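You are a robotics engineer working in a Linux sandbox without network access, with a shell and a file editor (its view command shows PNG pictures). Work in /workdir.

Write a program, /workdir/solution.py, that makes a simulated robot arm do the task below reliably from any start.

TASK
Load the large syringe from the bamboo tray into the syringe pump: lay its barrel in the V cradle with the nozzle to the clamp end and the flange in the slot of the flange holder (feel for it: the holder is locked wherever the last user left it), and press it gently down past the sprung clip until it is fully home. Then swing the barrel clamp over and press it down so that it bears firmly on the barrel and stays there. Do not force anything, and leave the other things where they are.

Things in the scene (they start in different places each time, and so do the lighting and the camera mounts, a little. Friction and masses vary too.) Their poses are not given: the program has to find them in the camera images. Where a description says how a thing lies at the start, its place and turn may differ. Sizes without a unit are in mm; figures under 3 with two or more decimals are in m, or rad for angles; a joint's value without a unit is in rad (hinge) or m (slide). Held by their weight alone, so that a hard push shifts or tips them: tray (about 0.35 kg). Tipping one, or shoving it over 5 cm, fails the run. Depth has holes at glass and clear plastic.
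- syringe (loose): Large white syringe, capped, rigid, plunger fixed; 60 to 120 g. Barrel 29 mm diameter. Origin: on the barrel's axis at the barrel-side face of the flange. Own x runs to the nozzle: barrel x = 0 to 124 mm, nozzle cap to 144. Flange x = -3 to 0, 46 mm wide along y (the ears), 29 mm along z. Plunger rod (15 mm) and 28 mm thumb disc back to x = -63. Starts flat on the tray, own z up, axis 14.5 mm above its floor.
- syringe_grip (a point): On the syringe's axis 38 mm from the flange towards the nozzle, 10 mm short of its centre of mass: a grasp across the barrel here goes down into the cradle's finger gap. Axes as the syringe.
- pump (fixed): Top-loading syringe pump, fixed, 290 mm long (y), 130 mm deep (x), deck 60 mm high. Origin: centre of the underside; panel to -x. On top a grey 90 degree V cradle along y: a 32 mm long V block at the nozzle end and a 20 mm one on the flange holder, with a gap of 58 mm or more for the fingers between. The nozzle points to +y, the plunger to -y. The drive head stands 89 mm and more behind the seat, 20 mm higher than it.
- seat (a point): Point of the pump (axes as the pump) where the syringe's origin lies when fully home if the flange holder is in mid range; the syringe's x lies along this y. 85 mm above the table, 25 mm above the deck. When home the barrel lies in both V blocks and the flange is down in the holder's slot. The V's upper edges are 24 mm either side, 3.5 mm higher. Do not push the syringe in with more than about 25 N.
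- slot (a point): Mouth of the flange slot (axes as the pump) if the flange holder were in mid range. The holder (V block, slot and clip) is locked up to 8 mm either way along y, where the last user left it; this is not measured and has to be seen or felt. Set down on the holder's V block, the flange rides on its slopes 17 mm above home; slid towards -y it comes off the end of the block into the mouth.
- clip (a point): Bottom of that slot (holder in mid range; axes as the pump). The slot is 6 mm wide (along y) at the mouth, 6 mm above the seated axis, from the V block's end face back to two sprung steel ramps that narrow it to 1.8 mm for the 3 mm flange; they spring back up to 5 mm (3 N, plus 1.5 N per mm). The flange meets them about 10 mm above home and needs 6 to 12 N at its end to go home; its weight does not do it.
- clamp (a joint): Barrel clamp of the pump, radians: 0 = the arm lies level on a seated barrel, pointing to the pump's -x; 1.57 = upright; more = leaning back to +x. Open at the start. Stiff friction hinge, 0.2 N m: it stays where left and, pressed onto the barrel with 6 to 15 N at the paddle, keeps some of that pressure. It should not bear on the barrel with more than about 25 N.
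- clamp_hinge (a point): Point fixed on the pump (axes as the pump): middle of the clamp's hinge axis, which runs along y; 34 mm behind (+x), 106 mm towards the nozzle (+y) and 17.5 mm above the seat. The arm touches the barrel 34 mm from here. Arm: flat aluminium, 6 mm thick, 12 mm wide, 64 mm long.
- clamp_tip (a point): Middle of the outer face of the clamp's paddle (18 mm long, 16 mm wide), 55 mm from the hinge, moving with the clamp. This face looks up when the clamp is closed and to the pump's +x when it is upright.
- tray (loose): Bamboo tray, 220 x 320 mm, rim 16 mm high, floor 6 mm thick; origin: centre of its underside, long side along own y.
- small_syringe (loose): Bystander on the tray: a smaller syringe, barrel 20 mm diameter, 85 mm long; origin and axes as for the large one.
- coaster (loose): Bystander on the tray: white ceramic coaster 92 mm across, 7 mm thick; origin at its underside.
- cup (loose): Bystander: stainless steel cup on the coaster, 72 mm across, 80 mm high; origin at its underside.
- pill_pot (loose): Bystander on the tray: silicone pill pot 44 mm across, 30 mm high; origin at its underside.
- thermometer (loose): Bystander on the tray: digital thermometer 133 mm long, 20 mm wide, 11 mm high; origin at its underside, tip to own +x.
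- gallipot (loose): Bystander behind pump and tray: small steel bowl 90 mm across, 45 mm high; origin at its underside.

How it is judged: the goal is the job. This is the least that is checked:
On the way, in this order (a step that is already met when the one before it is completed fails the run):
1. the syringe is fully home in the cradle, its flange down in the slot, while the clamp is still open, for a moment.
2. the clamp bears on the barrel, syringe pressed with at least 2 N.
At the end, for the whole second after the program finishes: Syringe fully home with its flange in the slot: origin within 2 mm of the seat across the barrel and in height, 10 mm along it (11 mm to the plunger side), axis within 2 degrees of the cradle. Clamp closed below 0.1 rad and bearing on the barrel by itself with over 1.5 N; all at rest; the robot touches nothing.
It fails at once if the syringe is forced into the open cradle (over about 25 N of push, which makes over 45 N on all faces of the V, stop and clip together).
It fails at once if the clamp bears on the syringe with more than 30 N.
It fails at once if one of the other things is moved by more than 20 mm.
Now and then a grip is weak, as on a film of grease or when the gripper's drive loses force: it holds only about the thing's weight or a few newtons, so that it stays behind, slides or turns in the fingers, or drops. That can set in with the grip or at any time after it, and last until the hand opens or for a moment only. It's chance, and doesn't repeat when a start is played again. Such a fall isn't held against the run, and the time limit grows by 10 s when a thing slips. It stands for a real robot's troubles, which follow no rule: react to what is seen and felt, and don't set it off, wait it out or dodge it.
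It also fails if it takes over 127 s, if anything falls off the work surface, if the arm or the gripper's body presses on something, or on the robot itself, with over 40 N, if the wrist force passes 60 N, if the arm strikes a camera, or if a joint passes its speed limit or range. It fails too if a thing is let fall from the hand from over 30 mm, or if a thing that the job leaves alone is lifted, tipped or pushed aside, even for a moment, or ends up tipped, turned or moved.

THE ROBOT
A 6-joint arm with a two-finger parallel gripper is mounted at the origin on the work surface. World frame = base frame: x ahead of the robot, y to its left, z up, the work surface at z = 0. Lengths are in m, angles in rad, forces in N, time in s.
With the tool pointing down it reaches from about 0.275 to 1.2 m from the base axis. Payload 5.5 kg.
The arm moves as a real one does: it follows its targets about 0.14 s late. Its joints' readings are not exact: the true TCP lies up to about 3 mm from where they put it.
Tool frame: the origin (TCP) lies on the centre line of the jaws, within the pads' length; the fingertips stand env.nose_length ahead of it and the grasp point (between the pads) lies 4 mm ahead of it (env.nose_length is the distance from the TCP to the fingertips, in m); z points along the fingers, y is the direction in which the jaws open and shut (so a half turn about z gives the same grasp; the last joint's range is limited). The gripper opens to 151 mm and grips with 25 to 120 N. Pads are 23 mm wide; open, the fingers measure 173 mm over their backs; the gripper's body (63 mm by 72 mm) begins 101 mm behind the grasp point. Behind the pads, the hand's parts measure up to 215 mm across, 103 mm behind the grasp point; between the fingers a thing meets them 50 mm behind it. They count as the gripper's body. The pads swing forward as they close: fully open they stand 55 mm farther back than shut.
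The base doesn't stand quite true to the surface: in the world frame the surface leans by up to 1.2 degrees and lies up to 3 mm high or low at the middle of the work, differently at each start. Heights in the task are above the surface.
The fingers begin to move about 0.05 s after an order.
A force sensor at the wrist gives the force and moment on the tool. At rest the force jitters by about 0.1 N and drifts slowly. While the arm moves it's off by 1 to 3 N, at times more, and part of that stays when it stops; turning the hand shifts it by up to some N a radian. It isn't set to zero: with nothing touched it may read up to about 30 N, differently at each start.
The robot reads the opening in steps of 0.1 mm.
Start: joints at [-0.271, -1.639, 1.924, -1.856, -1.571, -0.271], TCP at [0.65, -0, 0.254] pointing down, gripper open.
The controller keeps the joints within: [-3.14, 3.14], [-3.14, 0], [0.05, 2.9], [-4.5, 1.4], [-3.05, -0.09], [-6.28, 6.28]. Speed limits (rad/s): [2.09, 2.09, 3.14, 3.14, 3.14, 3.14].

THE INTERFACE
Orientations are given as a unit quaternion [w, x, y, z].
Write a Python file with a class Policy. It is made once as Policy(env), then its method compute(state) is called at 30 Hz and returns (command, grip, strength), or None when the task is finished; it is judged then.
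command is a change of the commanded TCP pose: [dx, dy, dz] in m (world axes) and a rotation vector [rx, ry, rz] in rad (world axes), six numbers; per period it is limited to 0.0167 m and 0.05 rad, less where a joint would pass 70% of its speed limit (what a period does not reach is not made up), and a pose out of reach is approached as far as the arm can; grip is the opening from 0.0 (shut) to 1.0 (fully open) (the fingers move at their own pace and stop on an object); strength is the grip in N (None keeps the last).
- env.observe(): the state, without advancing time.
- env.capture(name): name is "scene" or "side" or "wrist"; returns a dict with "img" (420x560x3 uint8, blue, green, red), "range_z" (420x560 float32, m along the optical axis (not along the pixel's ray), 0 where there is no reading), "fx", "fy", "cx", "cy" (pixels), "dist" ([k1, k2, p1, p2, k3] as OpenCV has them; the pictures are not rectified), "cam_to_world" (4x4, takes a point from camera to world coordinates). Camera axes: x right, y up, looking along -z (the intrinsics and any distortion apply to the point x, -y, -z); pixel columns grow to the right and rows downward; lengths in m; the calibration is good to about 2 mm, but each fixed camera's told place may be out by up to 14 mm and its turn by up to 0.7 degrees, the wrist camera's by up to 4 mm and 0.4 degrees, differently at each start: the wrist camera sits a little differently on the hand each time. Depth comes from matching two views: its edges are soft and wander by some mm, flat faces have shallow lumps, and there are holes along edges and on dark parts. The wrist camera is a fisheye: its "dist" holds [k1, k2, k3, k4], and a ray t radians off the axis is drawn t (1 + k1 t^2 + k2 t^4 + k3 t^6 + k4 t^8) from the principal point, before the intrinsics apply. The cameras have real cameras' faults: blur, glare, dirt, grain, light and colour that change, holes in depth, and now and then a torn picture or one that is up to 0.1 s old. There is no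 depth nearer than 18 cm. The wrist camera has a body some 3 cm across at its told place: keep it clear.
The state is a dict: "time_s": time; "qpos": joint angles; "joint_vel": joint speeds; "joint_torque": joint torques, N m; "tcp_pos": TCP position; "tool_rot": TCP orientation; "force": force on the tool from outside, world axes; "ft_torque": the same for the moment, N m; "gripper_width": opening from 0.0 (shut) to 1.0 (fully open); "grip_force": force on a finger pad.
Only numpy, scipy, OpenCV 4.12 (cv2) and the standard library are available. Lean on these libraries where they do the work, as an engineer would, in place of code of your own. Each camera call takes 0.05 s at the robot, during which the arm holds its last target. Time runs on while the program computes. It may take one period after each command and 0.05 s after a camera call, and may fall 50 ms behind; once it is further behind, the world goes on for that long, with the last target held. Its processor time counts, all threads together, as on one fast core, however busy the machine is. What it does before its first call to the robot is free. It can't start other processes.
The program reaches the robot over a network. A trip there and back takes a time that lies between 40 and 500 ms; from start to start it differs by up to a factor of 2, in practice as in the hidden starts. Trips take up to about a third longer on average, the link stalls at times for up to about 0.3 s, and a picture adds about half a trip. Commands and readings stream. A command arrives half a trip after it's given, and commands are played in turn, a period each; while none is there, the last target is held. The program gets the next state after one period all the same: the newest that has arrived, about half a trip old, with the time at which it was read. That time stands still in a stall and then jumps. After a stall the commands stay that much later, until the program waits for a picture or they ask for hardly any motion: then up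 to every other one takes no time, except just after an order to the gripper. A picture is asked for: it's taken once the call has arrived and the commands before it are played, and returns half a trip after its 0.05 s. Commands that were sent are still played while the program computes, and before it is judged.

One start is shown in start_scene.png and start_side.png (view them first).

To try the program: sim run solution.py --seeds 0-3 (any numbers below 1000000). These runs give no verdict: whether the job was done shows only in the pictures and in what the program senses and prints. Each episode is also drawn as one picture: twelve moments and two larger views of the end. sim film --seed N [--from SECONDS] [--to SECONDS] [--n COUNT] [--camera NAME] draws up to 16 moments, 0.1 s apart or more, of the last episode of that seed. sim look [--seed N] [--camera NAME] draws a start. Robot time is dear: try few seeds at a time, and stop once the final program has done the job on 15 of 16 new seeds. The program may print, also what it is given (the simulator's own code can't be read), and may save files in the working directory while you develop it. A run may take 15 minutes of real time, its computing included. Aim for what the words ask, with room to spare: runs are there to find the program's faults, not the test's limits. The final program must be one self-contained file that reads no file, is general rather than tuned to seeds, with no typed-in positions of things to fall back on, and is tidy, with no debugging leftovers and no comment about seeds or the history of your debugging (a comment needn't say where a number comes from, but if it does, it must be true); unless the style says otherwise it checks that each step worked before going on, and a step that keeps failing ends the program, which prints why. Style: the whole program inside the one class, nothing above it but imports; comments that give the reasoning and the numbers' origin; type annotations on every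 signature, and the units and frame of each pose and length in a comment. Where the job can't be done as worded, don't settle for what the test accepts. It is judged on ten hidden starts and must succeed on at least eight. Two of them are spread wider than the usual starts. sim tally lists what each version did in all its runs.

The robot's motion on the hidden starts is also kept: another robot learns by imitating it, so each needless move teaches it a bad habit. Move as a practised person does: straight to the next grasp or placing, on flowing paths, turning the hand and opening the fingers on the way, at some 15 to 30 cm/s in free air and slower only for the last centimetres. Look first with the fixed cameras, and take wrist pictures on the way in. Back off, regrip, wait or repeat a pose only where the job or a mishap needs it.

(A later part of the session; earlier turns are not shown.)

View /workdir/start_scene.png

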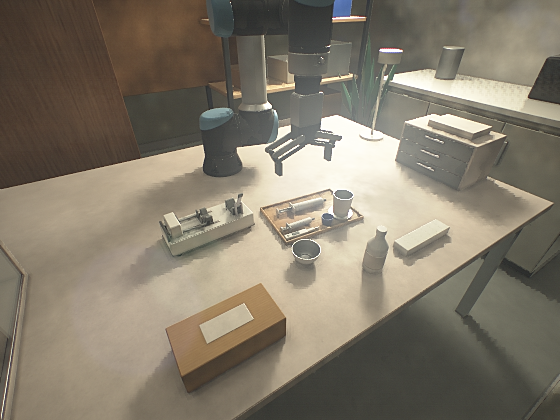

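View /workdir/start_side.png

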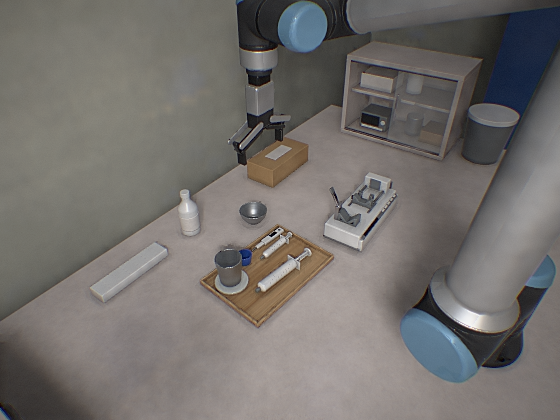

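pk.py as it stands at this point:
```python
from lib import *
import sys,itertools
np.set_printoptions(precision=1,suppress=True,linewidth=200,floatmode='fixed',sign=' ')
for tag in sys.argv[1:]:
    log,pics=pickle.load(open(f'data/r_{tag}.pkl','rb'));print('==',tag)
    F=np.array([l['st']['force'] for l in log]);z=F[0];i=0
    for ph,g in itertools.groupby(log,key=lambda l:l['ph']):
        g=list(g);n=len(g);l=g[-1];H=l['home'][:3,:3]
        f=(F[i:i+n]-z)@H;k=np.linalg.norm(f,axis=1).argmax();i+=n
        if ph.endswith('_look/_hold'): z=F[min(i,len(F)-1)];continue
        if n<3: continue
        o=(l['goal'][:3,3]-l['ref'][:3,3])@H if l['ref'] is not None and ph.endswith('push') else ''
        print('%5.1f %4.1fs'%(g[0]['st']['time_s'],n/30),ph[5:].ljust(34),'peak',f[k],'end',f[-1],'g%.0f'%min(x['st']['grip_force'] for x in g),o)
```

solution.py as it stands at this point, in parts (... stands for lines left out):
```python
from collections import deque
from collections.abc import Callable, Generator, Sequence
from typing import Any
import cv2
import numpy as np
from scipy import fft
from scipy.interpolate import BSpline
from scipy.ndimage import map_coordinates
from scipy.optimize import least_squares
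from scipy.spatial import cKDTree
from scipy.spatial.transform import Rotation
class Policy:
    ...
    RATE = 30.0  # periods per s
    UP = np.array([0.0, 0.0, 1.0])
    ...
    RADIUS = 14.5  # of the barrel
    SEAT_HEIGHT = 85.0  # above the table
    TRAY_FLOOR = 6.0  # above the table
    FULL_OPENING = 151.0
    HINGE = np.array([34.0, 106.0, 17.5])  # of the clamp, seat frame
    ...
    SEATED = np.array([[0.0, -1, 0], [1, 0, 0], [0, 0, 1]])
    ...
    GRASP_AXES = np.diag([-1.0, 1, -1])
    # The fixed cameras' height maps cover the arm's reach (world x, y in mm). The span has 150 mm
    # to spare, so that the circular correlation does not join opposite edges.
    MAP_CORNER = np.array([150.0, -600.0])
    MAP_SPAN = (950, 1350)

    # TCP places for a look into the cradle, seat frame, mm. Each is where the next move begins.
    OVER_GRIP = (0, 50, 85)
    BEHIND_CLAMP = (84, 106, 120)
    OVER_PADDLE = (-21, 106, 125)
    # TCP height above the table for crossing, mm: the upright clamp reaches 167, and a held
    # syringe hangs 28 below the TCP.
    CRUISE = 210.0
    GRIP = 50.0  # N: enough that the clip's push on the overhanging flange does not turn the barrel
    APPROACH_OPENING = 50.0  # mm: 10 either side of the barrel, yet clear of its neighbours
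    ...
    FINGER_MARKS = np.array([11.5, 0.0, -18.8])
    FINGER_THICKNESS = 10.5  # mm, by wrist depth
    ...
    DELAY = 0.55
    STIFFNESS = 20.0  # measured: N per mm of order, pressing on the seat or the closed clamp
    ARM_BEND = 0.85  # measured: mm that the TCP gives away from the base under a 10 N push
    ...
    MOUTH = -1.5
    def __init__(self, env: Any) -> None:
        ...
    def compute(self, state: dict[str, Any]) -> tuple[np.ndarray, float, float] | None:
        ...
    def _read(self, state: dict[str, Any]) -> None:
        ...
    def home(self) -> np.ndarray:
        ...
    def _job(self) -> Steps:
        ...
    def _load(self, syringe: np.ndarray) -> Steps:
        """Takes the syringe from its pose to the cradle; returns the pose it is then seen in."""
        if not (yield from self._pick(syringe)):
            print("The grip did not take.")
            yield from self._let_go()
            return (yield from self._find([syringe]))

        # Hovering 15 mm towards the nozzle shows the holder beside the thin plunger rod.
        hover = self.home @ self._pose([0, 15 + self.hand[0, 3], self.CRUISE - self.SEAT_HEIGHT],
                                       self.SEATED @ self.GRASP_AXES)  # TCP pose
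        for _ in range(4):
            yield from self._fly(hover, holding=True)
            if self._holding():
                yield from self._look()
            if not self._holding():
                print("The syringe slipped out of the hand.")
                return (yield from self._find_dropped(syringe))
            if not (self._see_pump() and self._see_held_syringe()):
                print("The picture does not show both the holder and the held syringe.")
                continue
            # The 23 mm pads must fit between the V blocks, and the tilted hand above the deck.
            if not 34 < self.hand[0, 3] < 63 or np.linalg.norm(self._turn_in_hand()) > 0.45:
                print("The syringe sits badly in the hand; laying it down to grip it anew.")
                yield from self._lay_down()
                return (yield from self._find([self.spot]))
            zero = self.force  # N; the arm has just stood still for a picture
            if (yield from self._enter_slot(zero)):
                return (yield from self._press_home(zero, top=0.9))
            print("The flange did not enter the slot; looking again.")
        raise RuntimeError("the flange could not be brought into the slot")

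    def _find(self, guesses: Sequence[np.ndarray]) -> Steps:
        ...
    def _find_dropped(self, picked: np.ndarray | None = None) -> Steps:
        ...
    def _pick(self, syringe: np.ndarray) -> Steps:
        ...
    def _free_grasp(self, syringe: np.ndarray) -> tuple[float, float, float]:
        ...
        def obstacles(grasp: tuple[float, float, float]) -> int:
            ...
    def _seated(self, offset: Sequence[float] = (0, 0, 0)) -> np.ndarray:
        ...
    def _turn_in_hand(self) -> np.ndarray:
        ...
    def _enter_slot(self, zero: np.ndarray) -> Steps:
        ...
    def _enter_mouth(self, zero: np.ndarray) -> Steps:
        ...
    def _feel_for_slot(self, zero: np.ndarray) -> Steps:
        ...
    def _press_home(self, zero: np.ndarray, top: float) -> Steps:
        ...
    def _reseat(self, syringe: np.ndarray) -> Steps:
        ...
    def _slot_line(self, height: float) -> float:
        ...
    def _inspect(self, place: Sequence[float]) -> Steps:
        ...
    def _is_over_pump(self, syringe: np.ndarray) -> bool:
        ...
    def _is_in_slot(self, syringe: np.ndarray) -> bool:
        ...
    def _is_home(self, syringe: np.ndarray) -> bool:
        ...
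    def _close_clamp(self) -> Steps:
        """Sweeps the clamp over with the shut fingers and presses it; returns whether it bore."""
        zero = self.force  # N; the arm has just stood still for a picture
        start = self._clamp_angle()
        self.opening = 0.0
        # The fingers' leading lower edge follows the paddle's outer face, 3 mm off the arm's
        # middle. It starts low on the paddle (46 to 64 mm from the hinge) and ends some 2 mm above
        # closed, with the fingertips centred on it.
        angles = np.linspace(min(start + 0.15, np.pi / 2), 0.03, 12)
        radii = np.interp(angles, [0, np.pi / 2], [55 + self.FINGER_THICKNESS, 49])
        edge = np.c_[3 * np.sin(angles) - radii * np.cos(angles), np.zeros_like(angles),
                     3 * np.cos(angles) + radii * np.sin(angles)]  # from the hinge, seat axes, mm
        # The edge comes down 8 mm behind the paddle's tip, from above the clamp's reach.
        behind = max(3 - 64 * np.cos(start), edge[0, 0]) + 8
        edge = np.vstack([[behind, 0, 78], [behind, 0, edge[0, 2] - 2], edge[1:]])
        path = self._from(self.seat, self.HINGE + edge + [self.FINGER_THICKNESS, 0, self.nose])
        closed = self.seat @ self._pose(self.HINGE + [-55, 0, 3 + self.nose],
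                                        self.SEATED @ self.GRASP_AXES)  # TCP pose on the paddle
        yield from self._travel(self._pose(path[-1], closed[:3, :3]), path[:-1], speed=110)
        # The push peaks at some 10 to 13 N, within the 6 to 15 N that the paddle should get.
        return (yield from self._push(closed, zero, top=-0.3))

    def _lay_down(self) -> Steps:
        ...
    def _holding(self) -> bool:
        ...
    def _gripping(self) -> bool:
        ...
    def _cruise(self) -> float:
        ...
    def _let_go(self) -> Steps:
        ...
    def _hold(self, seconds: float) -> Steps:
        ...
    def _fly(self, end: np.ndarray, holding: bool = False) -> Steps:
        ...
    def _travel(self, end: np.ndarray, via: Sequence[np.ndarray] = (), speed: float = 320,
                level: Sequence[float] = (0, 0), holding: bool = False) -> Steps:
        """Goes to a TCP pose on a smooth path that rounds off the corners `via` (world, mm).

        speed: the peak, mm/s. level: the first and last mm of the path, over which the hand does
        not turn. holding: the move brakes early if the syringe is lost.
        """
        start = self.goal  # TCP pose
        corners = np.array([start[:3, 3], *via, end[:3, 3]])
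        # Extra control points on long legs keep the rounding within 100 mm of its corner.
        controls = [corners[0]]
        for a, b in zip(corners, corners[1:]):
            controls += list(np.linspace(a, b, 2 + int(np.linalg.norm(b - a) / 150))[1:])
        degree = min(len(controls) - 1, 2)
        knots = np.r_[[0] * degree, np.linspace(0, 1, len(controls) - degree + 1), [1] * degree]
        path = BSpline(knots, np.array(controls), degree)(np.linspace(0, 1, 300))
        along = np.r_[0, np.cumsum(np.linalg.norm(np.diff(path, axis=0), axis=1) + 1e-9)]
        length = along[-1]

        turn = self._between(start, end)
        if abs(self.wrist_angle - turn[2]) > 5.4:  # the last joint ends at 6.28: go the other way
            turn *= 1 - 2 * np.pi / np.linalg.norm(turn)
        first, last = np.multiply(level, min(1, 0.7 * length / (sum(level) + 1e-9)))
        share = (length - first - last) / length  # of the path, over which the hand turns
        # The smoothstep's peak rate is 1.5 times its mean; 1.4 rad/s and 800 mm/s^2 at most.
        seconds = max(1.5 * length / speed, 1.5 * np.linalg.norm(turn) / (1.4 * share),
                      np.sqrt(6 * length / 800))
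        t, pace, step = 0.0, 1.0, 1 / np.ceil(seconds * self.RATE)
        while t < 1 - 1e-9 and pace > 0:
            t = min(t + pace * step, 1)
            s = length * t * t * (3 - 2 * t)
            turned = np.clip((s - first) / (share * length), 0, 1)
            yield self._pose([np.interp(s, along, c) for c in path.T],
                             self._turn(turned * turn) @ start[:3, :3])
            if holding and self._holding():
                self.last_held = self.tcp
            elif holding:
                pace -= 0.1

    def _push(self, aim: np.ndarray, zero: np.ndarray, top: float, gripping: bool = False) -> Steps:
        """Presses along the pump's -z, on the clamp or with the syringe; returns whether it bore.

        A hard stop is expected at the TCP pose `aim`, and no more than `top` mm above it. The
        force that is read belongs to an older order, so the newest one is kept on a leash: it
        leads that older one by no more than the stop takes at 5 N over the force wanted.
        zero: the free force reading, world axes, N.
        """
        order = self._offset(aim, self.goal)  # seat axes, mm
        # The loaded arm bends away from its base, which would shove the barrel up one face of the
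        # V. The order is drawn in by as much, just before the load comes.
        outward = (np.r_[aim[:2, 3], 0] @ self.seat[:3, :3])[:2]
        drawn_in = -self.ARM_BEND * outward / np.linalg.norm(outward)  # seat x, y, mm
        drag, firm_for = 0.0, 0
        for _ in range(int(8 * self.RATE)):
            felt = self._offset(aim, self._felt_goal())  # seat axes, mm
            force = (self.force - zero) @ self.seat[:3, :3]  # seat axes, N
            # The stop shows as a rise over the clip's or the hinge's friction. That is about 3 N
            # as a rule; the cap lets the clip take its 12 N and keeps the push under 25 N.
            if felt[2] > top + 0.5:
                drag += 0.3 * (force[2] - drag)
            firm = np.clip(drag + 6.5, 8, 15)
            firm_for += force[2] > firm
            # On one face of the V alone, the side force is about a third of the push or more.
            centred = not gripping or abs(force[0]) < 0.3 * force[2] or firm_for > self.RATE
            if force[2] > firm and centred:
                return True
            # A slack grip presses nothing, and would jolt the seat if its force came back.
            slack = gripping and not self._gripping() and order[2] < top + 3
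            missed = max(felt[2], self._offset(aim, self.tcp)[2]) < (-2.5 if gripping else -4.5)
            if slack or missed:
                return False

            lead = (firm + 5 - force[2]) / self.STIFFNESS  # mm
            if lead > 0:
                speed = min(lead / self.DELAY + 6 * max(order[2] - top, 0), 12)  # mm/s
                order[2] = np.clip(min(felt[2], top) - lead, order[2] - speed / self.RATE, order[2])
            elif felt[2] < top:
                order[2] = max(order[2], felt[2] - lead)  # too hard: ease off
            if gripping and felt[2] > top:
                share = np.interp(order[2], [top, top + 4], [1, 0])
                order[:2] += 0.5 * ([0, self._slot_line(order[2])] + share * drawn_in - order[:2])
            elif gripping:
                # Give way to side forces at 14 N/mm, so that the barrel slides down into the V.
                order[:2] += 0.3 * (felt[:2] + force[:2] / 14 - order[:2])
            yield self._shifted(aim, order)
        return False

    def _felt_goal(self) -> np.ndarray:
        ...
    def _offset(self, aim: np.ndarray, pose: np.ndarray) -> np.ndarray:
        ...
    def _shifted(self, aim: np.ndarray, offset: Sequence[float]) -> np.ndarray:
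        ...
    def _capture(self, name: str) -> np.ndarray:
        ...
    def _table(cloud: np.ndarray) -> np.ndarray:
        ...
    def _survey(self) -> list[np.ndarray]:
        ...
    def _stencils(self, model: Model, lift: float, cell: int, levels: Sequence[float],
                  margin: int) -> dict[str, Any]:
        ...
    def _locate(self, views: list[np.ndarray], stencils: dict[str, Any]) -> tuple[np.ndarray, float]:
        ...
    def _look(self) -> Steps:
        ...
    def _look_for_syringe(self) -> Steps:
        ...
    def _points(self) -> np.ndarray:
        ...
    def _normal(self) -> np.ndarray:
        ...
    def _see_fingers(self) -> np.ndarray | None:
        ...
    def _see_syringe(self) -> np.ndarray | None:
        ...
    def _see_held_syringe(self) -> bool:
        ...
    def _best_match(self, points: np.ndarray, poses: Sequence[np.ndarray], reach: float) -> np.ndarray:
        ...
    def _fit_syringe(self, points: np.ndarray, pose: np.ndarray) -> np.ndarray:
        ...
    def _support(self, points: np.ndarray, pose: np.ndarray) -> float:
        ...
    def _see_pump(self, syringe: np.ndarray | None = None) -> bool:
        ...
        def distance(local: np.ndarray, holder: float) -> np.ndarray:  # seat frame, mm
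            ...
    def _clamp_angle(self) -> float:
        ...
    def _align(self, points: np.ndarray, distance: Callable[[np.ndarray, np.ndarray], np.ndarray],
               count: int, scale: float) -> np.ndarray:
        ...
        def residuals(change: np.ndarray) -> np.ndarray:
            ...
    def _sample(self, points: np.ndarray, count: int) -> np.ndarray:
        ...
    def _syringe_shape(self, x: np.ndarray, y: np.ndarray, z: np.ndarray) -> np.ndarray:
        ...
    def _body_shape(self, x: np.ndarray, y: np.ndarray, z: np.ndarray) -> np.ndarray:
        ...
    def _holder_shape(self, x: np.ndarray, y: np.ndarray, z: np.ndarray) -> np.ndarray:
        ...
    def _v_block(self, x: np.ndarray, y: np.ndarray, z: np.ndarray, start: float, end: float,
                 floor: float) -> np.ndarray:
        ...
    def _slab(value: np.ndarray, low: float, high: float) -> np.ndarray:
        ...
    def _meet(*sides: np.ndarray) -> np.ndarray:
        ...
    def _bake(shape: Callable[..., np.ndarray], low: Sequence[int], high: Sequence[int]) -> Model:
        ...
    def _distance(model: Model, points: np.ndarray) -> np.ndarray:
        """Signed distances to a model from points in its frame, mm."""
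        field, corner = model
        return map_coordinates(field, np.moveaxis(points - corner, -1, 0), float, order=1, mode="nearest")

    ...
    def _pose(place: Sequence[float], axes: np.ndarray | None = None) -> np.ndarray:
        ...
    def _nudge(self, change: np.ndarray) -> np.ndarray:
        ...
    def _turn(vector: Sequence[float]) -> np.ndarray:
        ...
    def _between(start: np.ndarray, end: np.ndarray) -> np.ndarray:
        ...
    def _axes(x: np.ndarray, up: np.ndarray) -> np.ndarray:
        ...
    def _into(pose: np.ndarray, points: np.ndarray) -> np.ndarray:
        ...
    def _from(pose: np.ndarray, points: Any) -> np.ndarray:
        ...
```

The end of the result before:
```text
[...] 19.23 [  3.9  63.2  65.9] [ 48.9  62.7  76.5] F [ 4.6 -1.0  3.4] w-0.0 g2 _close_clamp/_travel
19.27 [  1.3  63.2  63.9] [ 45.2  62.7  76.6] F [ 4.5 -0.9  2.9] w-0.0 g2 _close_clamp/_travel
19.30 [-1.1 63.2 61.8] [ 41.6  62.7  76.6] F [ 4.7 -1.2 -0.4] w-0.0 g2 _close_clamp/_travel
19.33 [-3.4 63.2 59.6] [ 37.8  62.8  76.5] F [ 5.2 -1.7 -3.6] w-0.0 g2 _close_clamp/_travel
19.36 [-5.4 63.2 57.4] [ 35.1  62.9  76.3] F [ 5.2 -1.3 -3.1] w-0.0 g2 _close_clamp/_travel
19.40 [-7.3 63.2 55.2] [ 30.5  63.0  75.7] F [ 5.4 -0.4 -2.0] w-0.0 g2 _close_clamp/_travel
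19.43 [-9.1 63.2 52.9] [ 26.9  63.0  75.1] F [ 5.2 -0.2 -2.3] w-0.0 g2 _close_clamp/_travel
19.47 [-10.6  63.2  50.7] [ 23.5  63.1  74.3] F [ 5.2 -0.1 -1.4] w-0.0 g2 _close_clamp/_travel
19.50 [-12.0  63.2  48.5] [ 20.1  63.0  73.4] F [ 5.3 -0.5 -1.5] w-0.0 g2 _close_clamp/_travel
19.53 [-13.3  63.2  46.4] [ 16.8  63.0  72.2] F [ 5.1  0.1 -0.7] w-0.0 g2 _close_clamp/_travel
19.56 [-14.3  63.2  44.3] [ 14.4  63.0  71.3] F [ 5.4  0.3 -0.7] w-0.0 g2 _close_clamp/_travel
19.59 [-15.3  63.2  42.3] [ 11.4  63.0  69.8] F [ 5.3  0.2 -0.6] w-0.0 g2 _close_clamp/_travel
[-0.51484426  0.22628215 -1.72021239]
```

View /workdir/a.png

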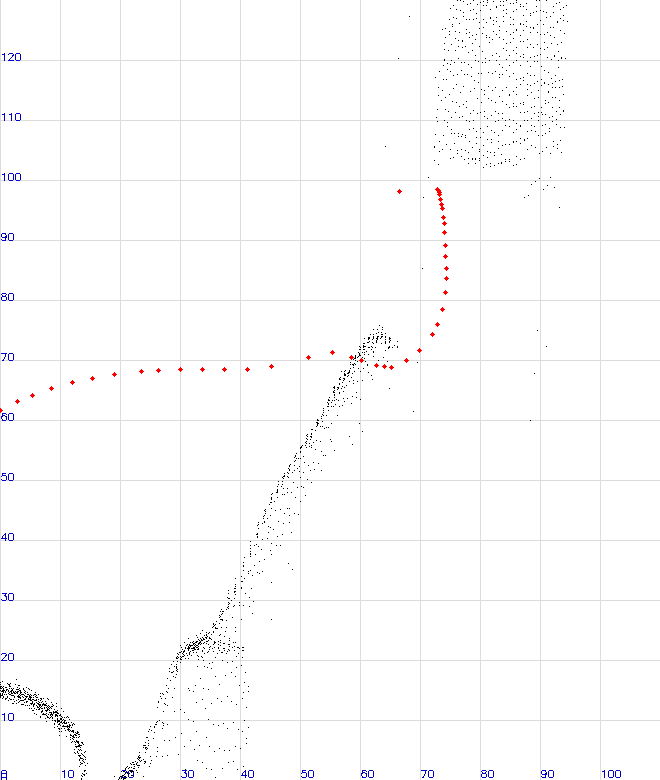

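```bash
cd /workdir; python3 - <<'E'
s=open('solution.py').read()
def sub(a,b,new):
    global s
    i=s.index(a);j=s.index(b,i);s=s[:i]+new+s[j:]
def rep(a,b):
    global s
    assert s.count(a)==1,(a,s.count(a));s=s.replace(a,b)
sub("        # The fingers' leading lower edge follows","        closed = self.seat",'''        # The path of the fingers' leading lower edge, from the hinge, seat axes, mm. It follows the
        # paddle's outer face (3 mm off the arm's middle, 46 to 64 mm out) and ends some 2 mm above
        # closed, with the fingertips centred on the paddle.
        angles = np.linspace(start + 0.05, 0.03, 15)
        radii = np.where(angles > np.pi / 2, 64,
                         np.interp(angles, [0, np.pi / 2], [55 + self.FINGER_THICKNESS, 50]))
        edge = np.c_[3 * np.sin(angles) - radii * np.cos(angles), np.zeros_like(angles),
                     3 * np.cos(angles) + radii * np.sin(angles)]
        # While the clamp leans back, it is the finger's flat back that pushes the paddle's tip. The
        # edge stays 14 mm below that tip and rises with it: if the two had to slide, they would jam.
        edge[angles > np.pi / 2, 2] -= 14
        # It comes down from above the clamp's reach, 9 mm behind, so as to meet the paddle level.
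        behind = edge[0] + [9, 0, 0]
        edge = np.vstack([[behind[0], 0, 78], behind, edge])
        path = self._from(self.seat, self.HINGE + edge + [self.FINGER_THICKNESS, 0, self.nose])
''')
rep("path[:-1], speed=110","path[:-1], speed=105")
rep("BEHIND_CLAMP = (84,","BEHIND_CLAMP = (86,")
sub("        if abs(self.wrist_angle - turn[2])","        first, last",'''        # The last joint makes the hand's turn and undoes the base's swing. Its range ends at
        # 6.28 rad, so a large turn that would wind it far goes the other way round.
        swing = np.arctan2(corners[-1, 1], corners[-1, 0]) - np.arctan2(corners[0, 1], corners[0, 0])
        if abs(turn[2]) > 1.5 and abs(self.wrist_angle + swing - turn[2]) > 4.4:
            turn *= 1 - 2 * np.pi / np.linalg.norm(turn)
''')
sub("        # The smoothstep's peak rate","        t, pace, step",'''        # The smoothstep's peak rate is 1.5 times its mean. At most: 1.4 rad/s for the hand and
        # 2 rad/s for the last joint, both just inside the controller's limits, and 800 mm/s^2.
        turning = np.linalg.norm(turn) / share
        seconds = max(1.5 * length / speed, 1.5 * turning / 1.4, 1.5 * (turning + abs(swing)) / 2,
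                      np.sqrt(6 * length / 800))
''')
rep('''        return map_coordinates(field, np.moveaxis(points - corner, -1, 0), float, order=1, mode="nearest")''','''        cells = np.moveaxis(points - corner, -1, 0)
        return map_coordinates(field, cells, output=float, order=1, mode="nearest")''')
open('solution.py','w').write(s)
E
cat solution.py hook.py > dev.py; sim run dev.py --seeds 101,106,0 | grep -v drawn | tee o.txt; python3 pk.py $(grep TAG o.txt | awk '{print $2}') | grep -E '==|clamp|fly'
```

```text
seed 101: ran (26.57 s, 1.04 s of it while the program computed)
  peaks (forces smoothed over 0.04 s; joint_speed as a share of its limit): {'wrist_N': 11.79, 'joint_speed': 0.5}
  printed:
    TAG 2671
       at [ 390. -255.] yaw -1 score 3.66
       at [460.  112.5] yaw 60 score 3.21
       hand [38.55  0.42 13.47] [ 0.13 -0.27  0.22] holder 3.2
       ends [ -0.24   0.5   -0.05  -0.04 105.5   -0.18]
       clamp 2.05
       ends [ -0.65  -3.25   0.12  -0.22 101.75   0.07]
       clamp 0.01
    Done: the syringe is home and the clamp is pressed on it.
seed 106: ran (27.62 s, 0.97 s of it while the program computed)
  peaks (forces smoothed over 0.04 s; joint_speed as a share of its limit): {'wrist_N': 12.89, 'joint_speed': 0.43}
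  printed:
    TAG 5812
       at [ 414. -261.] yaw -2 score 3.53
       at [522.5  95. ] yaw -89 score 3.62
       hand [38.15 -0.31 13.1 ] [ 1.8  -0.02  0.09] holder 5.8
       ends [ -0.02  -0.07   0.05  -0.03 104.93   0.2 ]
       clamp 1.82
       ends [ -0.19   0.12   0.38  -0.3  105.12   0.41]
       clamp 0.01
    Done: the syringe is home and the clamp is pressed on it.
seed 0: ran (26.3 s, 0.97 s of it while the program computed)
  peaks (forces smoothed over 0.04 s; joint_speed as a share of its limit): {'wrist_N': 13.58, 'joint_speed': 0.32}
  printed:
    TAG 3680
       at [408. 261.] yaw -14 score 3.37
       at [ 495.  -257.5] yaw 100 score 3.60
       hand [38.53  0.23 13.1 ] [ 0.5 -0.2 -0. ] holder 5.0
       ends [  0.26  -0.68   0.25   0.19 104.32   0.24]
       clamp 2.04
       ends [ -0.21  -0.75   0.64  -0.54 104.24   0.2 ]
       clamp 0.00
    Done: the syringe is home and the clamp is pressed on it.
3 run
== 2671
  0.0  2.3s _find/_fly/_travel                 peak [ 2.0  0.6  0.7] end [ 2.2 -0.0 -0.4] g0 
  5.6  2.5s _load/_fly/_travel                 peak [-2.8 -0.4 10.6] end [-0.7  1.0 -0.3] g31 
 17.5  2.5s _close_clamp/_travel               peak [ 5.9  3.5  6.3] end [ 2.5 -0.9  2.3] g0 
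 20.7  2.7s _close_clamp/_push/_push           peak [-1.2  2.3  9.3] end [-0.9  2.3  9.2] g1 [ 0.4  0.0 -2.2]
== 5812
  0.0  1.7s _find/_fly/_travel                 peak [-1.7 -1.5 -0.2] end [-1.7 -1.5 -0.2] g0 
  6.0  4.0s _load/_fly/_travel                 peak [-1.5 -0.3  8.5] end [ 2.2 -0.4 -0.1] g33 
 19.0  2.2s _close_clamp/_travel               peak [ 7.7  1.1 -2.0] end [ 3.8  0.5  1.1] g0 
 22.3  1.9s _close_clamp/_push/_push           peak [-0.5  2.7  8.1] end [-0.5  2.7  8.1] g1 [ 0.4  0.0 -1.5]
== 3680
  0.0  1.5s _find/_fly/_travel                 peak [ 1.7 -1.5  1.4] end [ 1.6 -1.7  1.1] g0 
  5.3  3.3s _load/_fly/_travel                 peak [-2.8  3.4 13.9] end [ 0.3  0.3 -1.2] g41 
 17.4  2.5s _close_clamp/_travel               peak [ 6.7 -2.6  5.7] end [ 4.8 -0.2  1.0] g0 
 20.7  2.2s _close_clamp/_push/_push           peak [-0.0 -1.8  9.1] end [-0.0 -1.8  9.1] g1 [ 0.4 -0.0 -1.5]
```

```bash
cd /workdir; sed -i 's/self._press_home(zero, top=0.9)/self._press_home(zero, top=0.5)/; s/top=-0.3))/top=-0.5))/; s/(-2.5 if gripping else -4.5)/(-3 if gripping else -5)/' solution.py; wc -l solution.py; python3 -m pyflakes solution.py 2>&1 | head; sed -n '/--- the job/,/--- moving and feeling/p' solution.py
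```

```text
1022 solution.py
    # ------------------------------------------------------------------ the job

    def _job(self) -> Steps:
        views = self._survey()
        self.seat, score = self._locate(views, self.pump_stencils)
        if score < 2.2:
            raise RuntimeError("the fixed cameras do not show the pump")
        guess, score = self._locate(views, self.syringe_stencils)  # pose
        if score < 2.2:
            raise RuntimeError("the fixed cameras do not show the syringe")
        syringe = yield from self._find([guess])  # pose
        self.spot = syringe

        tries = 0
        while not self._is_home(syringe):
            tries += 1
            if tries > 7:
                raise RuntimeError("the syringe is still not home after seven tries")
            step = self._reseat if self._is_in_slot(syringe) else self._load
            syringe = yield from step(syringe)

        for _ in range(3):
            pressed = yield from self._close_clamp()
            syringe = yield from self._inspect(self.OVER_PADDLE)
            if not self._is_home(syringe):
                raise RuntimeError("the syringe left its seat under the clamp")
            if pressed and self._clamp_angle() < 0.1:
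                print("Done: the syringe is home and the clamp is pressed on it.")
                return
        raise RuntimeError("the clamp does not stay down on the barrel")

    def _load(self, syringe: np.ndarray) -> Steps:
        """Takes the syringe from its pose to the cradle; returns the pose it is then seen in."""
        if not (yield from self._pick(syringe)):
            print("The grip did not take.")
            yield from self._let_go()
            return (yield from self._find([syringe]))

        # Hovering 15 mm towards the nozzle shows the holder beside the thin plunger rod.
        hover = self.home @ self._pose([0, 15 + self.hand[0, 3], self.CRUISE - self.SEAT_HEIGHT],
                                       self.SEATED @ self.GRASP_AXES)  # TCP pose
        for _ in range(4):
            yield from self._fly(hover, holding=True)
            if self._holding():
                yield from self._look()
            if not self._holding():
                print("The syringe slipped out of the hand.")
                return (yield from self._find_dropped(syringe))
            if not (self._see_pump() and self._see_held_syringe()):
                print("The picture does not show both the holder and the held syringe.")
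                continue
            # The 23 mm pads must fit between the V blocks, and the tilted hand above the deck.
            if not 34 < self.hand[0, 3] < 63 or np.linalg.norm(self._turn_in_hand()) > 0.45:
                print("The syringe sits badly in the hand; laying it down to grip it anew.")
                yield from self._lay_down()
                return (yield from self._find([self.spot]))
            zero = self.force  # N; the arm has just stood still for a picture
            if (yield from self._enter_slot(zero)):
                return (yield from self._press_home(zero, top=0.5))
            print("The flange did not enter the slot; looking again.")
        raise RuntimeError("the flange could not be brought into the slot")

    def _find(self, guesses: Sequence[np.ndarray]) -> Steps:
        """Looks down on each guessed pose of the syringe in turn; returns its true pose."""
        for guess in guesses:
            # From 125 mm over the barrel's middle, the whole syringe shows ahead of the fingers.
            level = self._pose(guess[:3, 3], self._axes(guess[:3, 0] * [1, 1, 0], self.UP))  # pose
            view = level @ self._pose([53, 0, 125], self.GRASP_AXES)  # TCP pose
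            if np.linalg.norm((self._into(self.seat, view[:3, 3]) - self.HINGE)[:2]) < 130:
                view[2, 3] = max(view[2, 3], self._cruise())
            self.opening = self.APPROACH_OPENING
            yield from self._fly(view)
            syringe = yield from self._look_for_syringe()  # pose
            if syringe is not None:
                return syringe
        raise RuntimeError("the syringe is nowhere to be seen")

    def _find_dropped(self, picked: np.ndarray | None = None) -> Steps:
        """Finds a lost syringe, perhaps still at the pose it was picked from; returns its pose."""
        fell = self.last_held @ np.linalg.inv(self.hand)  # the syringe's pose when last felt
        stayed = picked is not None and np.linalg.norm((fell - picked)[:3, 3]) < 60
        fell[2, 3] = self.seat[2, 3]  # it may have landed as high as the cradle
        # It keeps the hand's speed as it falls, and the hand travels roughly along the barrel.
        guesses = [fell @ self._pose([along, 0, 0]) for along in (0, 110, -110)]  # poses
        if stayed:
            guesses.insert(0, picked)
        else:
            # The stencil fits only a syringe that lies flat on the tray or the table.
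            seen, _ = self._locate(self._survey(), self.syringe_stencils)  # pose
            if np.linalg.norm((seen - fell)[:2, 3]) < 250:
                guesses.insert(int(self._is_over_pump(fell)), seen)
        return (yield from self._find([*guesses, self.home @ self._pose([0, 0, 0], self.SEATED)]))

    def _pick(self, syringe: np.ndarray) -> Steps:
        """Grips the barrel of the syringe at the given pose; returns whether the grip took."""
        # The hand follows the barrel's slope up to 0.4 rad, but never its roll.
        axis = syringe[:3, 0].copy()  # world axes
        axis[2] = np.clip(axis[2], *np.tan([-0.4, 0.4]) * np.linalg.norm(axis[:2]))
        axes = self._axes(axis, self._normal())
        upright = self._pose(self._from(syringe, [45, 0, 0]) - 45 * axes[:, 0], axes)  # pose
        along, self.opening, reach = self._free_grasp(upright)
        # Gripping the barrel, the pads stand 1 mm short of their shut length.
        grasp = upright @ self._pose([along, 0, self.nose - 1 - reach], self.GRASP_AXES)  # TCP pose
        # The pads swing forward as they squeeze and would drive the syringe into the tray, so the
        # hand rises by about that swing while they close the last millimetres gently.
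        swing = np.array([0, 0, -0.8])  # tool frame, mm
        self.hand = np.linalg.inv(syringe) @ grasp @ self._pose(swing)
        # If the hand has far to go or to turn, it does so before it comes down.
        far = (np.linalg.norm(self._between(self.goal, grasp)) > 0.4
               or np.linalg.norm((grasp - self.goal)[:2, 3]) > 50)
        above = self._from(grasp, [0, 0, -110 if far else -45])  # world, mm
        yield from self._travel(grasp, [above], speed=220, level=(0, 90 if far else 25))
        yield from self._hold(0.1)
        for done in np.linspace(0, 1, 10):
            self.opening = 33 - 11 * done
            yield grasp @ self._pose(done * swing)
        self.opening = 0.0
        for _ in range(int(1.2 * self.RATE)):
            yield self.goal
            if self._gripping():
                self.last_held = self.tcp
                return self.width < 32  # wider: something else is between the pads
        return False

    def _free_grasp(self, syringe: np.ndarray) -> tuple[float, float, float]:
        """The grasp on the syringe (pose) whose fingers meet least in the last wrist picture.

        Returns, in mm: its place along the barrel, the opening, and how far the fingertips reach
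        below the axis (9 leaves 5.5 to the floor). All places fit the cradle's finger gap.
        """
        x, y, z = self._into(syringe, self._points()).T  # syringe frame, mm
        near = (abs(x - 50) < 45) & (abs(y) < 75) & (z > -12) & (z < 85)
        x, y, z = x[near], abs(y[near]), z[near]

        def obstacles(grasp: tuple[float, float, float]) -> int:
            along, opening, reach = grasp
            fingers = (abs(x - along) < 13.5) & (abs(y - opening / 2 - 5) < 7) & (z > -reach - 1)
            links = (abs(x - along) < 25) & (z > 40)
            return max(np.count_nonzero(fingers | links), 15)  # a few stray points mean nothing

        return min(((along, opening, reach) for reach in (9, 4) for along in (38, 46, 54, 60)
                    for opening in (self.APPROACH_OPENING, 39)), key=obstacles)

    def _seated(self, offset: Sequence[float] = (0, 0, 0)) -> np.ndarray:
        """The TCP pose that holds the syringe level at an offset from home (seat axes, mm)."""
        return self.home @ self._pose(offset, self.SEATED) @ self.hand

    def _turn_in_hand(self) -> np.ndarray:
        """The hand's turn away from a square grasp, as a rotation vector in syringe axes."""
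        return self._between(self._pose([0, 0, 0], self.GRASP_AXES), self.hand)

    def _enter_slot(self, zero: np.ndarray) -> Steps:
        """Brings the flange into the slot, by sight and if need be by feel; returns whether it is in.

        zero: the free force reading, world axes, N.
        """
        # The flange's lower edge reaches the top of the clip 20.5 mm above home.
        corner = self._seated([0, self.MOUTH, 65])[:3, 3]  # world, mm
        yield from self._travel(self._seated([0, self.MOUTH, 23]), [corner], speed=200,
                                level=(0, 20), holding=True)
        for _ in range(4):
            if (yield from self._enter_mouth(zero)):
                return True
            height = self._offset(self._seated(), self.tcp)[2]  # mm above home
            if height > 24 or not self._holding():  # not the holder, or nothing left to insert
                return False
            if height > 18:
                print("The flange stands on the clip; moving it forward.")
                corner = self._seated([0, self.MOUTH, 23])[:3, 3]  # world, mm
                self.holder += 2.5
                yield from self._travel(self._seated([0, self.MOUTH, 23]), [corner], speed=30)
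            else:
                print("The flange stands on the V block; feeling for the slot.")
                if not (yield from self._feel_for_slot(zero)):
                    return False
        return False

    def _enter_mouth(self, zero: np.ndarray) -> Steps:
        """Lowers the flange past the clip's top (20.5 mm above home) and the V's slopes (17 mm).

        Returns False if it is held up. zero: the free force reading, world axes, N.
        """
        height = self._offset(self._seated(), self.goal)[2]  # ordered, mm above home
        for _ in range(int(5 * self.RATE)):
            felt = max(self._offset(self._seated(), pose)[2] for pose in (self._felt_goal(), self.tcp))
            _, along, up = (self.force - zero) @ self.seat[:3, :3]  # seat axes, N
            # The clip's steep ramps push as much along the barrel as up; an obstacle only up.
            if up - max(along, 0) > 3.5 or not self._holding():
                return False
            if felt < 14.5:
                return True
            # The overhanging flange gives at some 4 N/mm, so a lead of 3.2 mm stays under 15 N.
            height = max(height - 6 / self.RATE, min(felt, 22) - 3.2, 10)  # 6 mm/s
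            yield self._seated([0, self.MOUTH, height])
        return False

    def _feel_for_slot(self, zero: np.ndarray) -> Steps:
        """Slides a flange that stands on the V block back until it meets the sprung clip.

        Returns whether it was felt. zero: the free force reading, world axes, N.
        """
        height = 18.7  # mm above home: off the V's slopes, but below the top of the clip
        yield from self._travel(self._seated([0, self.MOUTH, height]), speed=20)
        for back in np.arange(0, 18, 4 / self.RATE):  # the holder's range is 16 mm; 4 mm/s
            yield self._seated([0, self.MOUTH - back, height])
            _, along, up = (self.force - zero) @ self.seat[:3, :3]  # seat axes, N
            if along > max(up, 2):  # the clip is preloaded with 3 N
                # At this height the ramp meets the flange some 2.7 mm behind its home.
                self.holder += self._offset(self._seated(), self.tcp)[1] + 2.7
                yield from self._travel(self._seated([0, self.MOUTH, height]), speed=20)
                return True
        return False

    def _press_home(self, zero: np.ndarray, top: float) -> Steps:
        """Presses the held syringe past the clip and lets go; returns the pose it is then seen in.

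        zero: the free force reading, world axes, N. top: how much too high (mm) it may seat.
        """
        pressed = yield from self._push(self._seated(), zero, top, gripping=True)
        yield from self._let_go()
        if not pressed:
            syringe = yield from self._inspect(self.OVER_GRIP)  # pose
            if not self._is_home(syringe):
                return syringe
        return (yield from self._inspect(self.BEHIND_CLAMP))

    def _reseat(self, syringe: np.ndarray) -> Steps:
        """Grips a syringe (pose) that stands high in the slot, levels it and presses it home."""
        print("The syringe stands high in the slot; gripping it again.")
        zero = self.force  # N; the arm has just stood still for a picture
        # The slot has kept the ears level, and seen among the holder's parts their roll is unsure.
        syringe = self._pose(syringe[:3, 3], self._axes(syringe[:3, 0], self.seat[:3, 2]))
        if not (yield from self._pick(syringe)):
            yield from self._let_go()
            return (yield from self._inspect(self.OVER_GRIP))
        height = self._into(self.home, syringe[:3, 3])[2] + 1  # mm above home
        yield from self._travel(self._seated([0, self._slot_line(height), height]), speed=25)
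        # No picture has shown this grip, so the seat's height is less sure.
        return (yield from self._press_home(zero, top=2.5))

    def _slot_line(self, height: float) -> float:
        """Home y of the flange at a height above home, mm.

        It follows the narrowing slot, but stops 0.5 mm short of the V block's rigid end face;
        the clip closes that gap when the hand lets go.
        """
        return float(np.interp(height, [7, 13], [-0.5, self.MOUTH]))

    def _inspect(self, place: Sequence[float]) -> Steps:
        """Draws the hand back to a place (seat frame, mm); returns the pose of the syringe seen."""
        view = self.seat @ self._pose(place, self.SEATED @ self.GRASP_AXES)  # TCP pose
        corner = self._from(self.goal, [0, 0, self.goal[2, 3] - view[2, 3]])  # world, mm
        for goal in self._travel(view, [corner], speed=250, level=(25, 0)):
            if place == self.BEHIND_CLAMP and self._into(self.seat, goal[:3, 3])[2] > 65:
                self.opening = 0.0  # the fingertips are clear of the barrel
            yield goal
        syringe = yield from self._look_for_syringe()  # pose
        return syringe if syringe is not None else (yield from self._find_dropped())

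    def _is_over_pump(self, syringe: np.ndarray) -> bool:
        """Whether the middle of the syringe (pose) is over the pump's 130 x 290 mm."""
        x, y, _ = self._into(self.seat, self._from(syringe, [45, 0, 0]))  # seat frame, mm
        return abs(x + 8) < 65 and abs(y - 6) < 145

    def _is_in_slot(self, syringe: np.ndarray) -> bool:
        """Whether the syringe (pose) lies along the cradle with its flange inside the slot."""
        x, y, z = self._into(self.home, syringe[:3, 3])  # mm; on the V block, z would be 17
        across, along, _ = syringe[:3, 0] @ self.seat[:3, :3]
        return abs(x) < 5 and abs(y) < 6 and -3 < z < 15 and along > 0.97 and abs(across) < 0.07

    def _is_home(self, syringe: np.ndarray) -> bool:
        """Whether the syringe (pose) lies in both V blocks, to better than the 2 mm allowed."""
        ends = self._into(self.home, self._from(syringe, [[0, 0, 0], [105, 0, 0]]))  # mm
        return self._is_in_slot(syringe) and abs(ends[:, [0, 2]]).max() < 1.5

    def _close_clamp(self) -> Steps:
        """Sweeps the clamp over with the shut fingers and presses it; returns whether it bore."""
        zero = self.force  # N; the arm has just stood still for a picture
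        start = self._clamp_angle()
        self.opening = 0.0
        # The path of the fingers' leading lower edge, from the hinge, seat axes, mm. It follows the
        # paddle's outer face (3 mm off the arm's middle, 46 to 64 mm out) and ends some 2 mm above
        # closed, with the fingertips centred on the paddle.
        angles = np.linspace(start + 0.05, 0.03, 15)
        radii = np.where(angles > np.pi / 2, 64,
                         np.interp(angles, [0, np.pi / 2], [55 + self.FINGER_THICKNESS, 50]))
        edge = np.c_[3 * np.sin(angles) - radii * np.cos(angles), np.zeros_like(angles),
                     3 * np.cos(angles) + radii * np.sin(angles)]
        # While the clamp leans back, it is the finger's flat back that pushes the paddle's tip. The
        # edge stays 14 mm below that tip and rises with it: if the two had to slide, they would jam.
        edge[angles > np.pi / 2, 2] -= 14
        # It comes down from above the clamp's reach, 9 mm behind, so as to meet the paddle level.
        behind = edge[0] + [9, 0, 0]
        edge = np.vstack([[behind[0], 0, 78], behind, edge])
        path = self._from(self.seat, self.HINGE + edge + [self.FINGER_THICKNESS, 0, self.nose])
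        closed = self.seat @ self._pose(self.HINGE + [-55, 0, 3 + self.nose],
                                        self.SEATED @ self.GRASP_AXES)  # TCP pose on the paddle
        yield from self._travel(self._pose(path[-1], closed[:3, :3]), path[:-1], speed=105)
        # The push peaks at some 10 to 13 N, within the 6 to 15 N that the paddle should get.
        return (yield from self._push(closed, zero, top=-0.5))

    def _lay_down(self) -> Steps:
        """Lays a syringe that has turned in the hand back on its first place and lets go."""
        turn = self._turn_in_hand()
        # The hand takes up to 0.6 rad of it. What is left of a roll falls flat when let go; what
        # is left of a pitch turns out in the fingers as the lower end meets the tray.
        tilt = self._turn(turn * 0.6 / max(np.linalg.norm(turn), 0.6))
        end = self.spot @ self._pose([self.hand[0, 3], 0, 24], tilt @ self.GRASP_AXES)  # TCP pose
        # The syringe's tips from the TCP, and where the lower one is when level: world axes, mm.
        tips = self._from(end @ np.linalg.inv(self.hand), [[144, 0, 0], [-63, 0, 0]]) - end[:3, 3]
        low = tips[tips[:, 2].argmin()]
        level = self.spot[:3, 0] * np.sign(low @ self.spot[:3, 0]) * np.linalg.norm(low)
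        # The TCP's start and midway point on an arc about that tip, world, mm.
        arc = [end[:3, 3] + level - np.linalg.norm(low) * v / np.linalg.norm(v)
               for v in (low, low + level)]
        yield from self._fly(self._pose(arc[0], end[:3, :3]), holding=True)
        self.strength = 25.0  # the lightest grip lets it turn
        yield from self._travel(end, arc[1:], speed=60)
        yield from self._hold(0.2)
        self.strength = self.GRIP
        yield from self._let_go()
        yield from self._travel(self._pose(end[:3, 3] + 50 * self.UP, end[:3, :3]))

    # ------------------------------------------------------------------ moving and feeling
```

```bash
cd /workdir && python3 -c "import ast;ast.parse(open('solution.py').read())" && wc -l solution.py && sim run solution.py --seeds 200-207 2>&1 | tee o200.txt
```

```text
1022 solution.py
seed 200: ran (32.22 s, 1.27 s of it while the program computed)
  peaks (forces smoothed over 0.04 s; joint_speed as a share of its limit): {'wrist_N': 12.6, 'joint_speed': 0.35}
  printed:
    The syringe stands high in the slot; gripping it again.
    Stopped: the syringe left its seat under the clamp.
seed 201: ran (26.74 s, 0.81 s of it while the program computed)
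  peaks (forces smoothed over 0.04 s; joint_speed as a share of its limit): {'wrist_N': 11.36, 'joint_speed': 0.33}
  printed:
    Done: the syringe is home and the clamp is pressed on it.
seed 202: ran (26.23 s, 0.9 s of it while the program computed)
  peaks (forces smoothed over 0.04 s; joint_speed as a share of its limit): {'wrist_N': 11.78, 'joint_speed': 0.37}
  printed:
    Done: the syringe is home and the clamp is pressed on it.
seed 203: ran (25.23 s, 0.89 s of it while the program computed)
  peaks (forces smoothed over 0.04 s; joint_speed as a share of its limit): {'wrist_N': 12.62, 'joint_speed': 0.36}
  printed:
    Done: the syringe is home and the clamp is pressed on it.
seed 204: ran (25.57 s, 0.89 s of it while the program computed)
  peaks (forces smoothed over 0.04 s; joint_speed as a share of its limit): {'wrist_N': 10.68, 'joint_speed': 0.32}
  printed:
    Done: the syringe is home and the clamp is pressed on it.
seed 205: ran (23.98 s, 0.93 s of it while the program computed)
  peaks (forces smoothed over 0.04 s; joint_speed as a share of its limit): {'wrist_N': 11.14, 'joint_speed': 0.34}
  printed:
    Done: the syringe is home and the clamp is pressed on it.
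seed 206: ran (29.43 s, 1.04 s of it while the program computed)
  peaks (forces smoothed over 0.04 s; joint_speed as a share of its limit): {'wrist_N': 11.35, 'joint_speed': 0.31}
  printed:
    The syringe slipped out of the hand.
    Done: the syringe is home and the clamp is pressed on it.
seed 207: ran (25.51 s, 1.06 s of it while the program computed)
  peaks (forces smoothed over 0.04 s; joint_speed as a share of its limit): {'wrist_N': 11.31, 'joint_speed': 0.38}
  printed:
    Done: the syringe is home and the clamp is pressed on it.
seed 200 drawn, picture: /workdir/pics/film_49_200.png
seed 201 drawn, picture: /workdir/pics/film_49_201.png
seed 202 drawn, picture: /workdir/pics/film_49_202.png
seed 203 drawn, picture: /workdir/pics/film_49_203.png
seed 204 drawn, picture: /workdir/pics/film_49_204.png
seed 205 drawn, picture: /workdir/pics/film_49_205.png
seed 206 drawn, picture: /workdir/pics/film_49_206.png
seed 207 drawn, picture: /workdir/pics/film_49_207.png
8 run
```

View /workdir/pics/film_49_200.png

```bash
cd /workdir && cat solution.py | sed -n 1,520p
```

```bash
cd /workdir && cat solution.py | sed -n 520,1022p; cat hook.py
```

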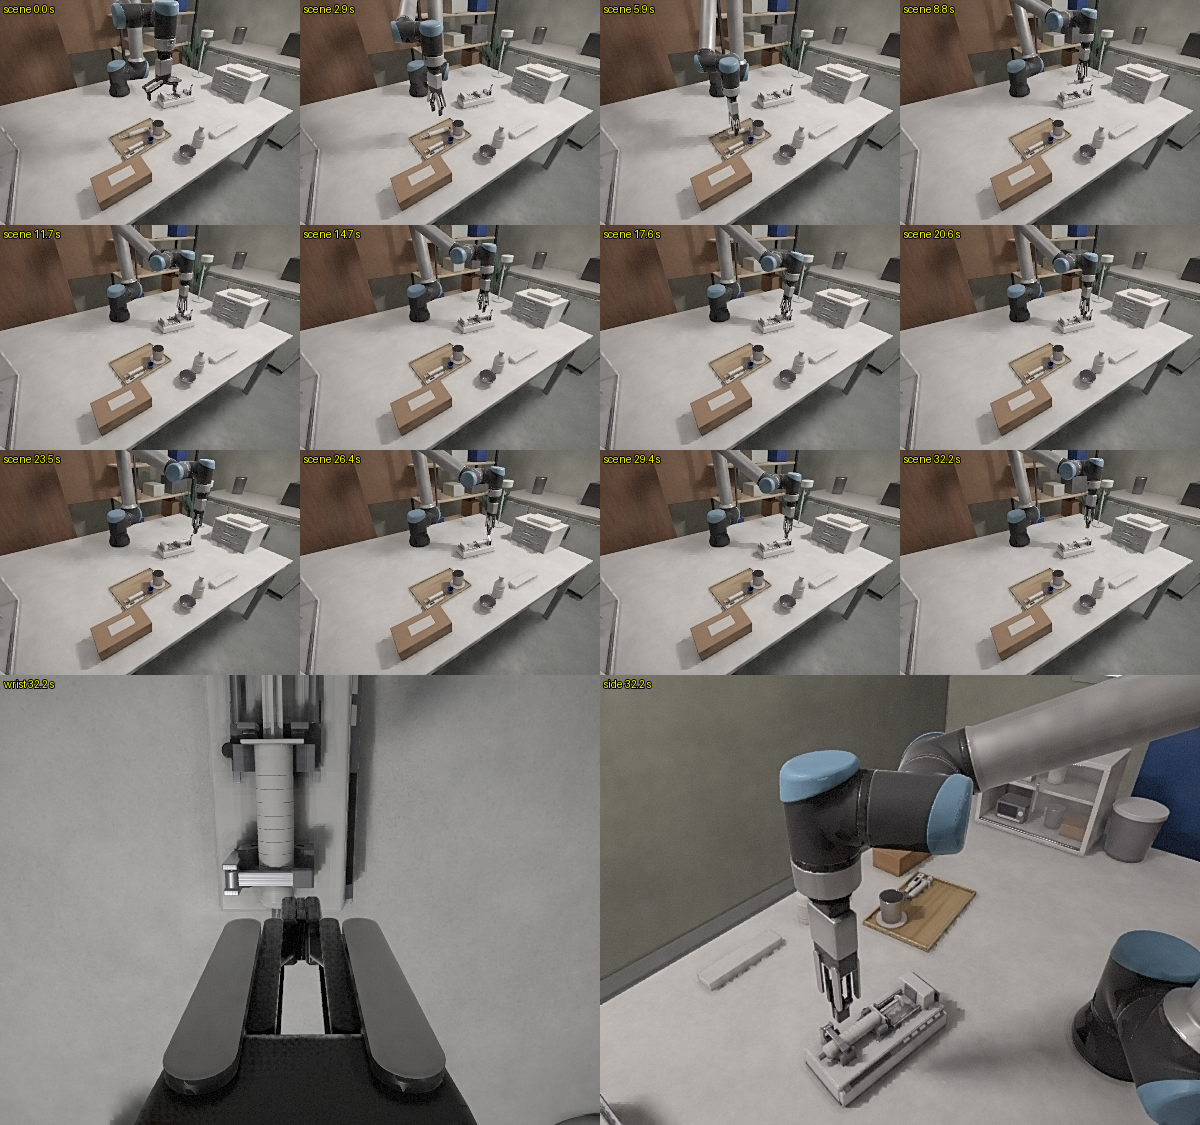

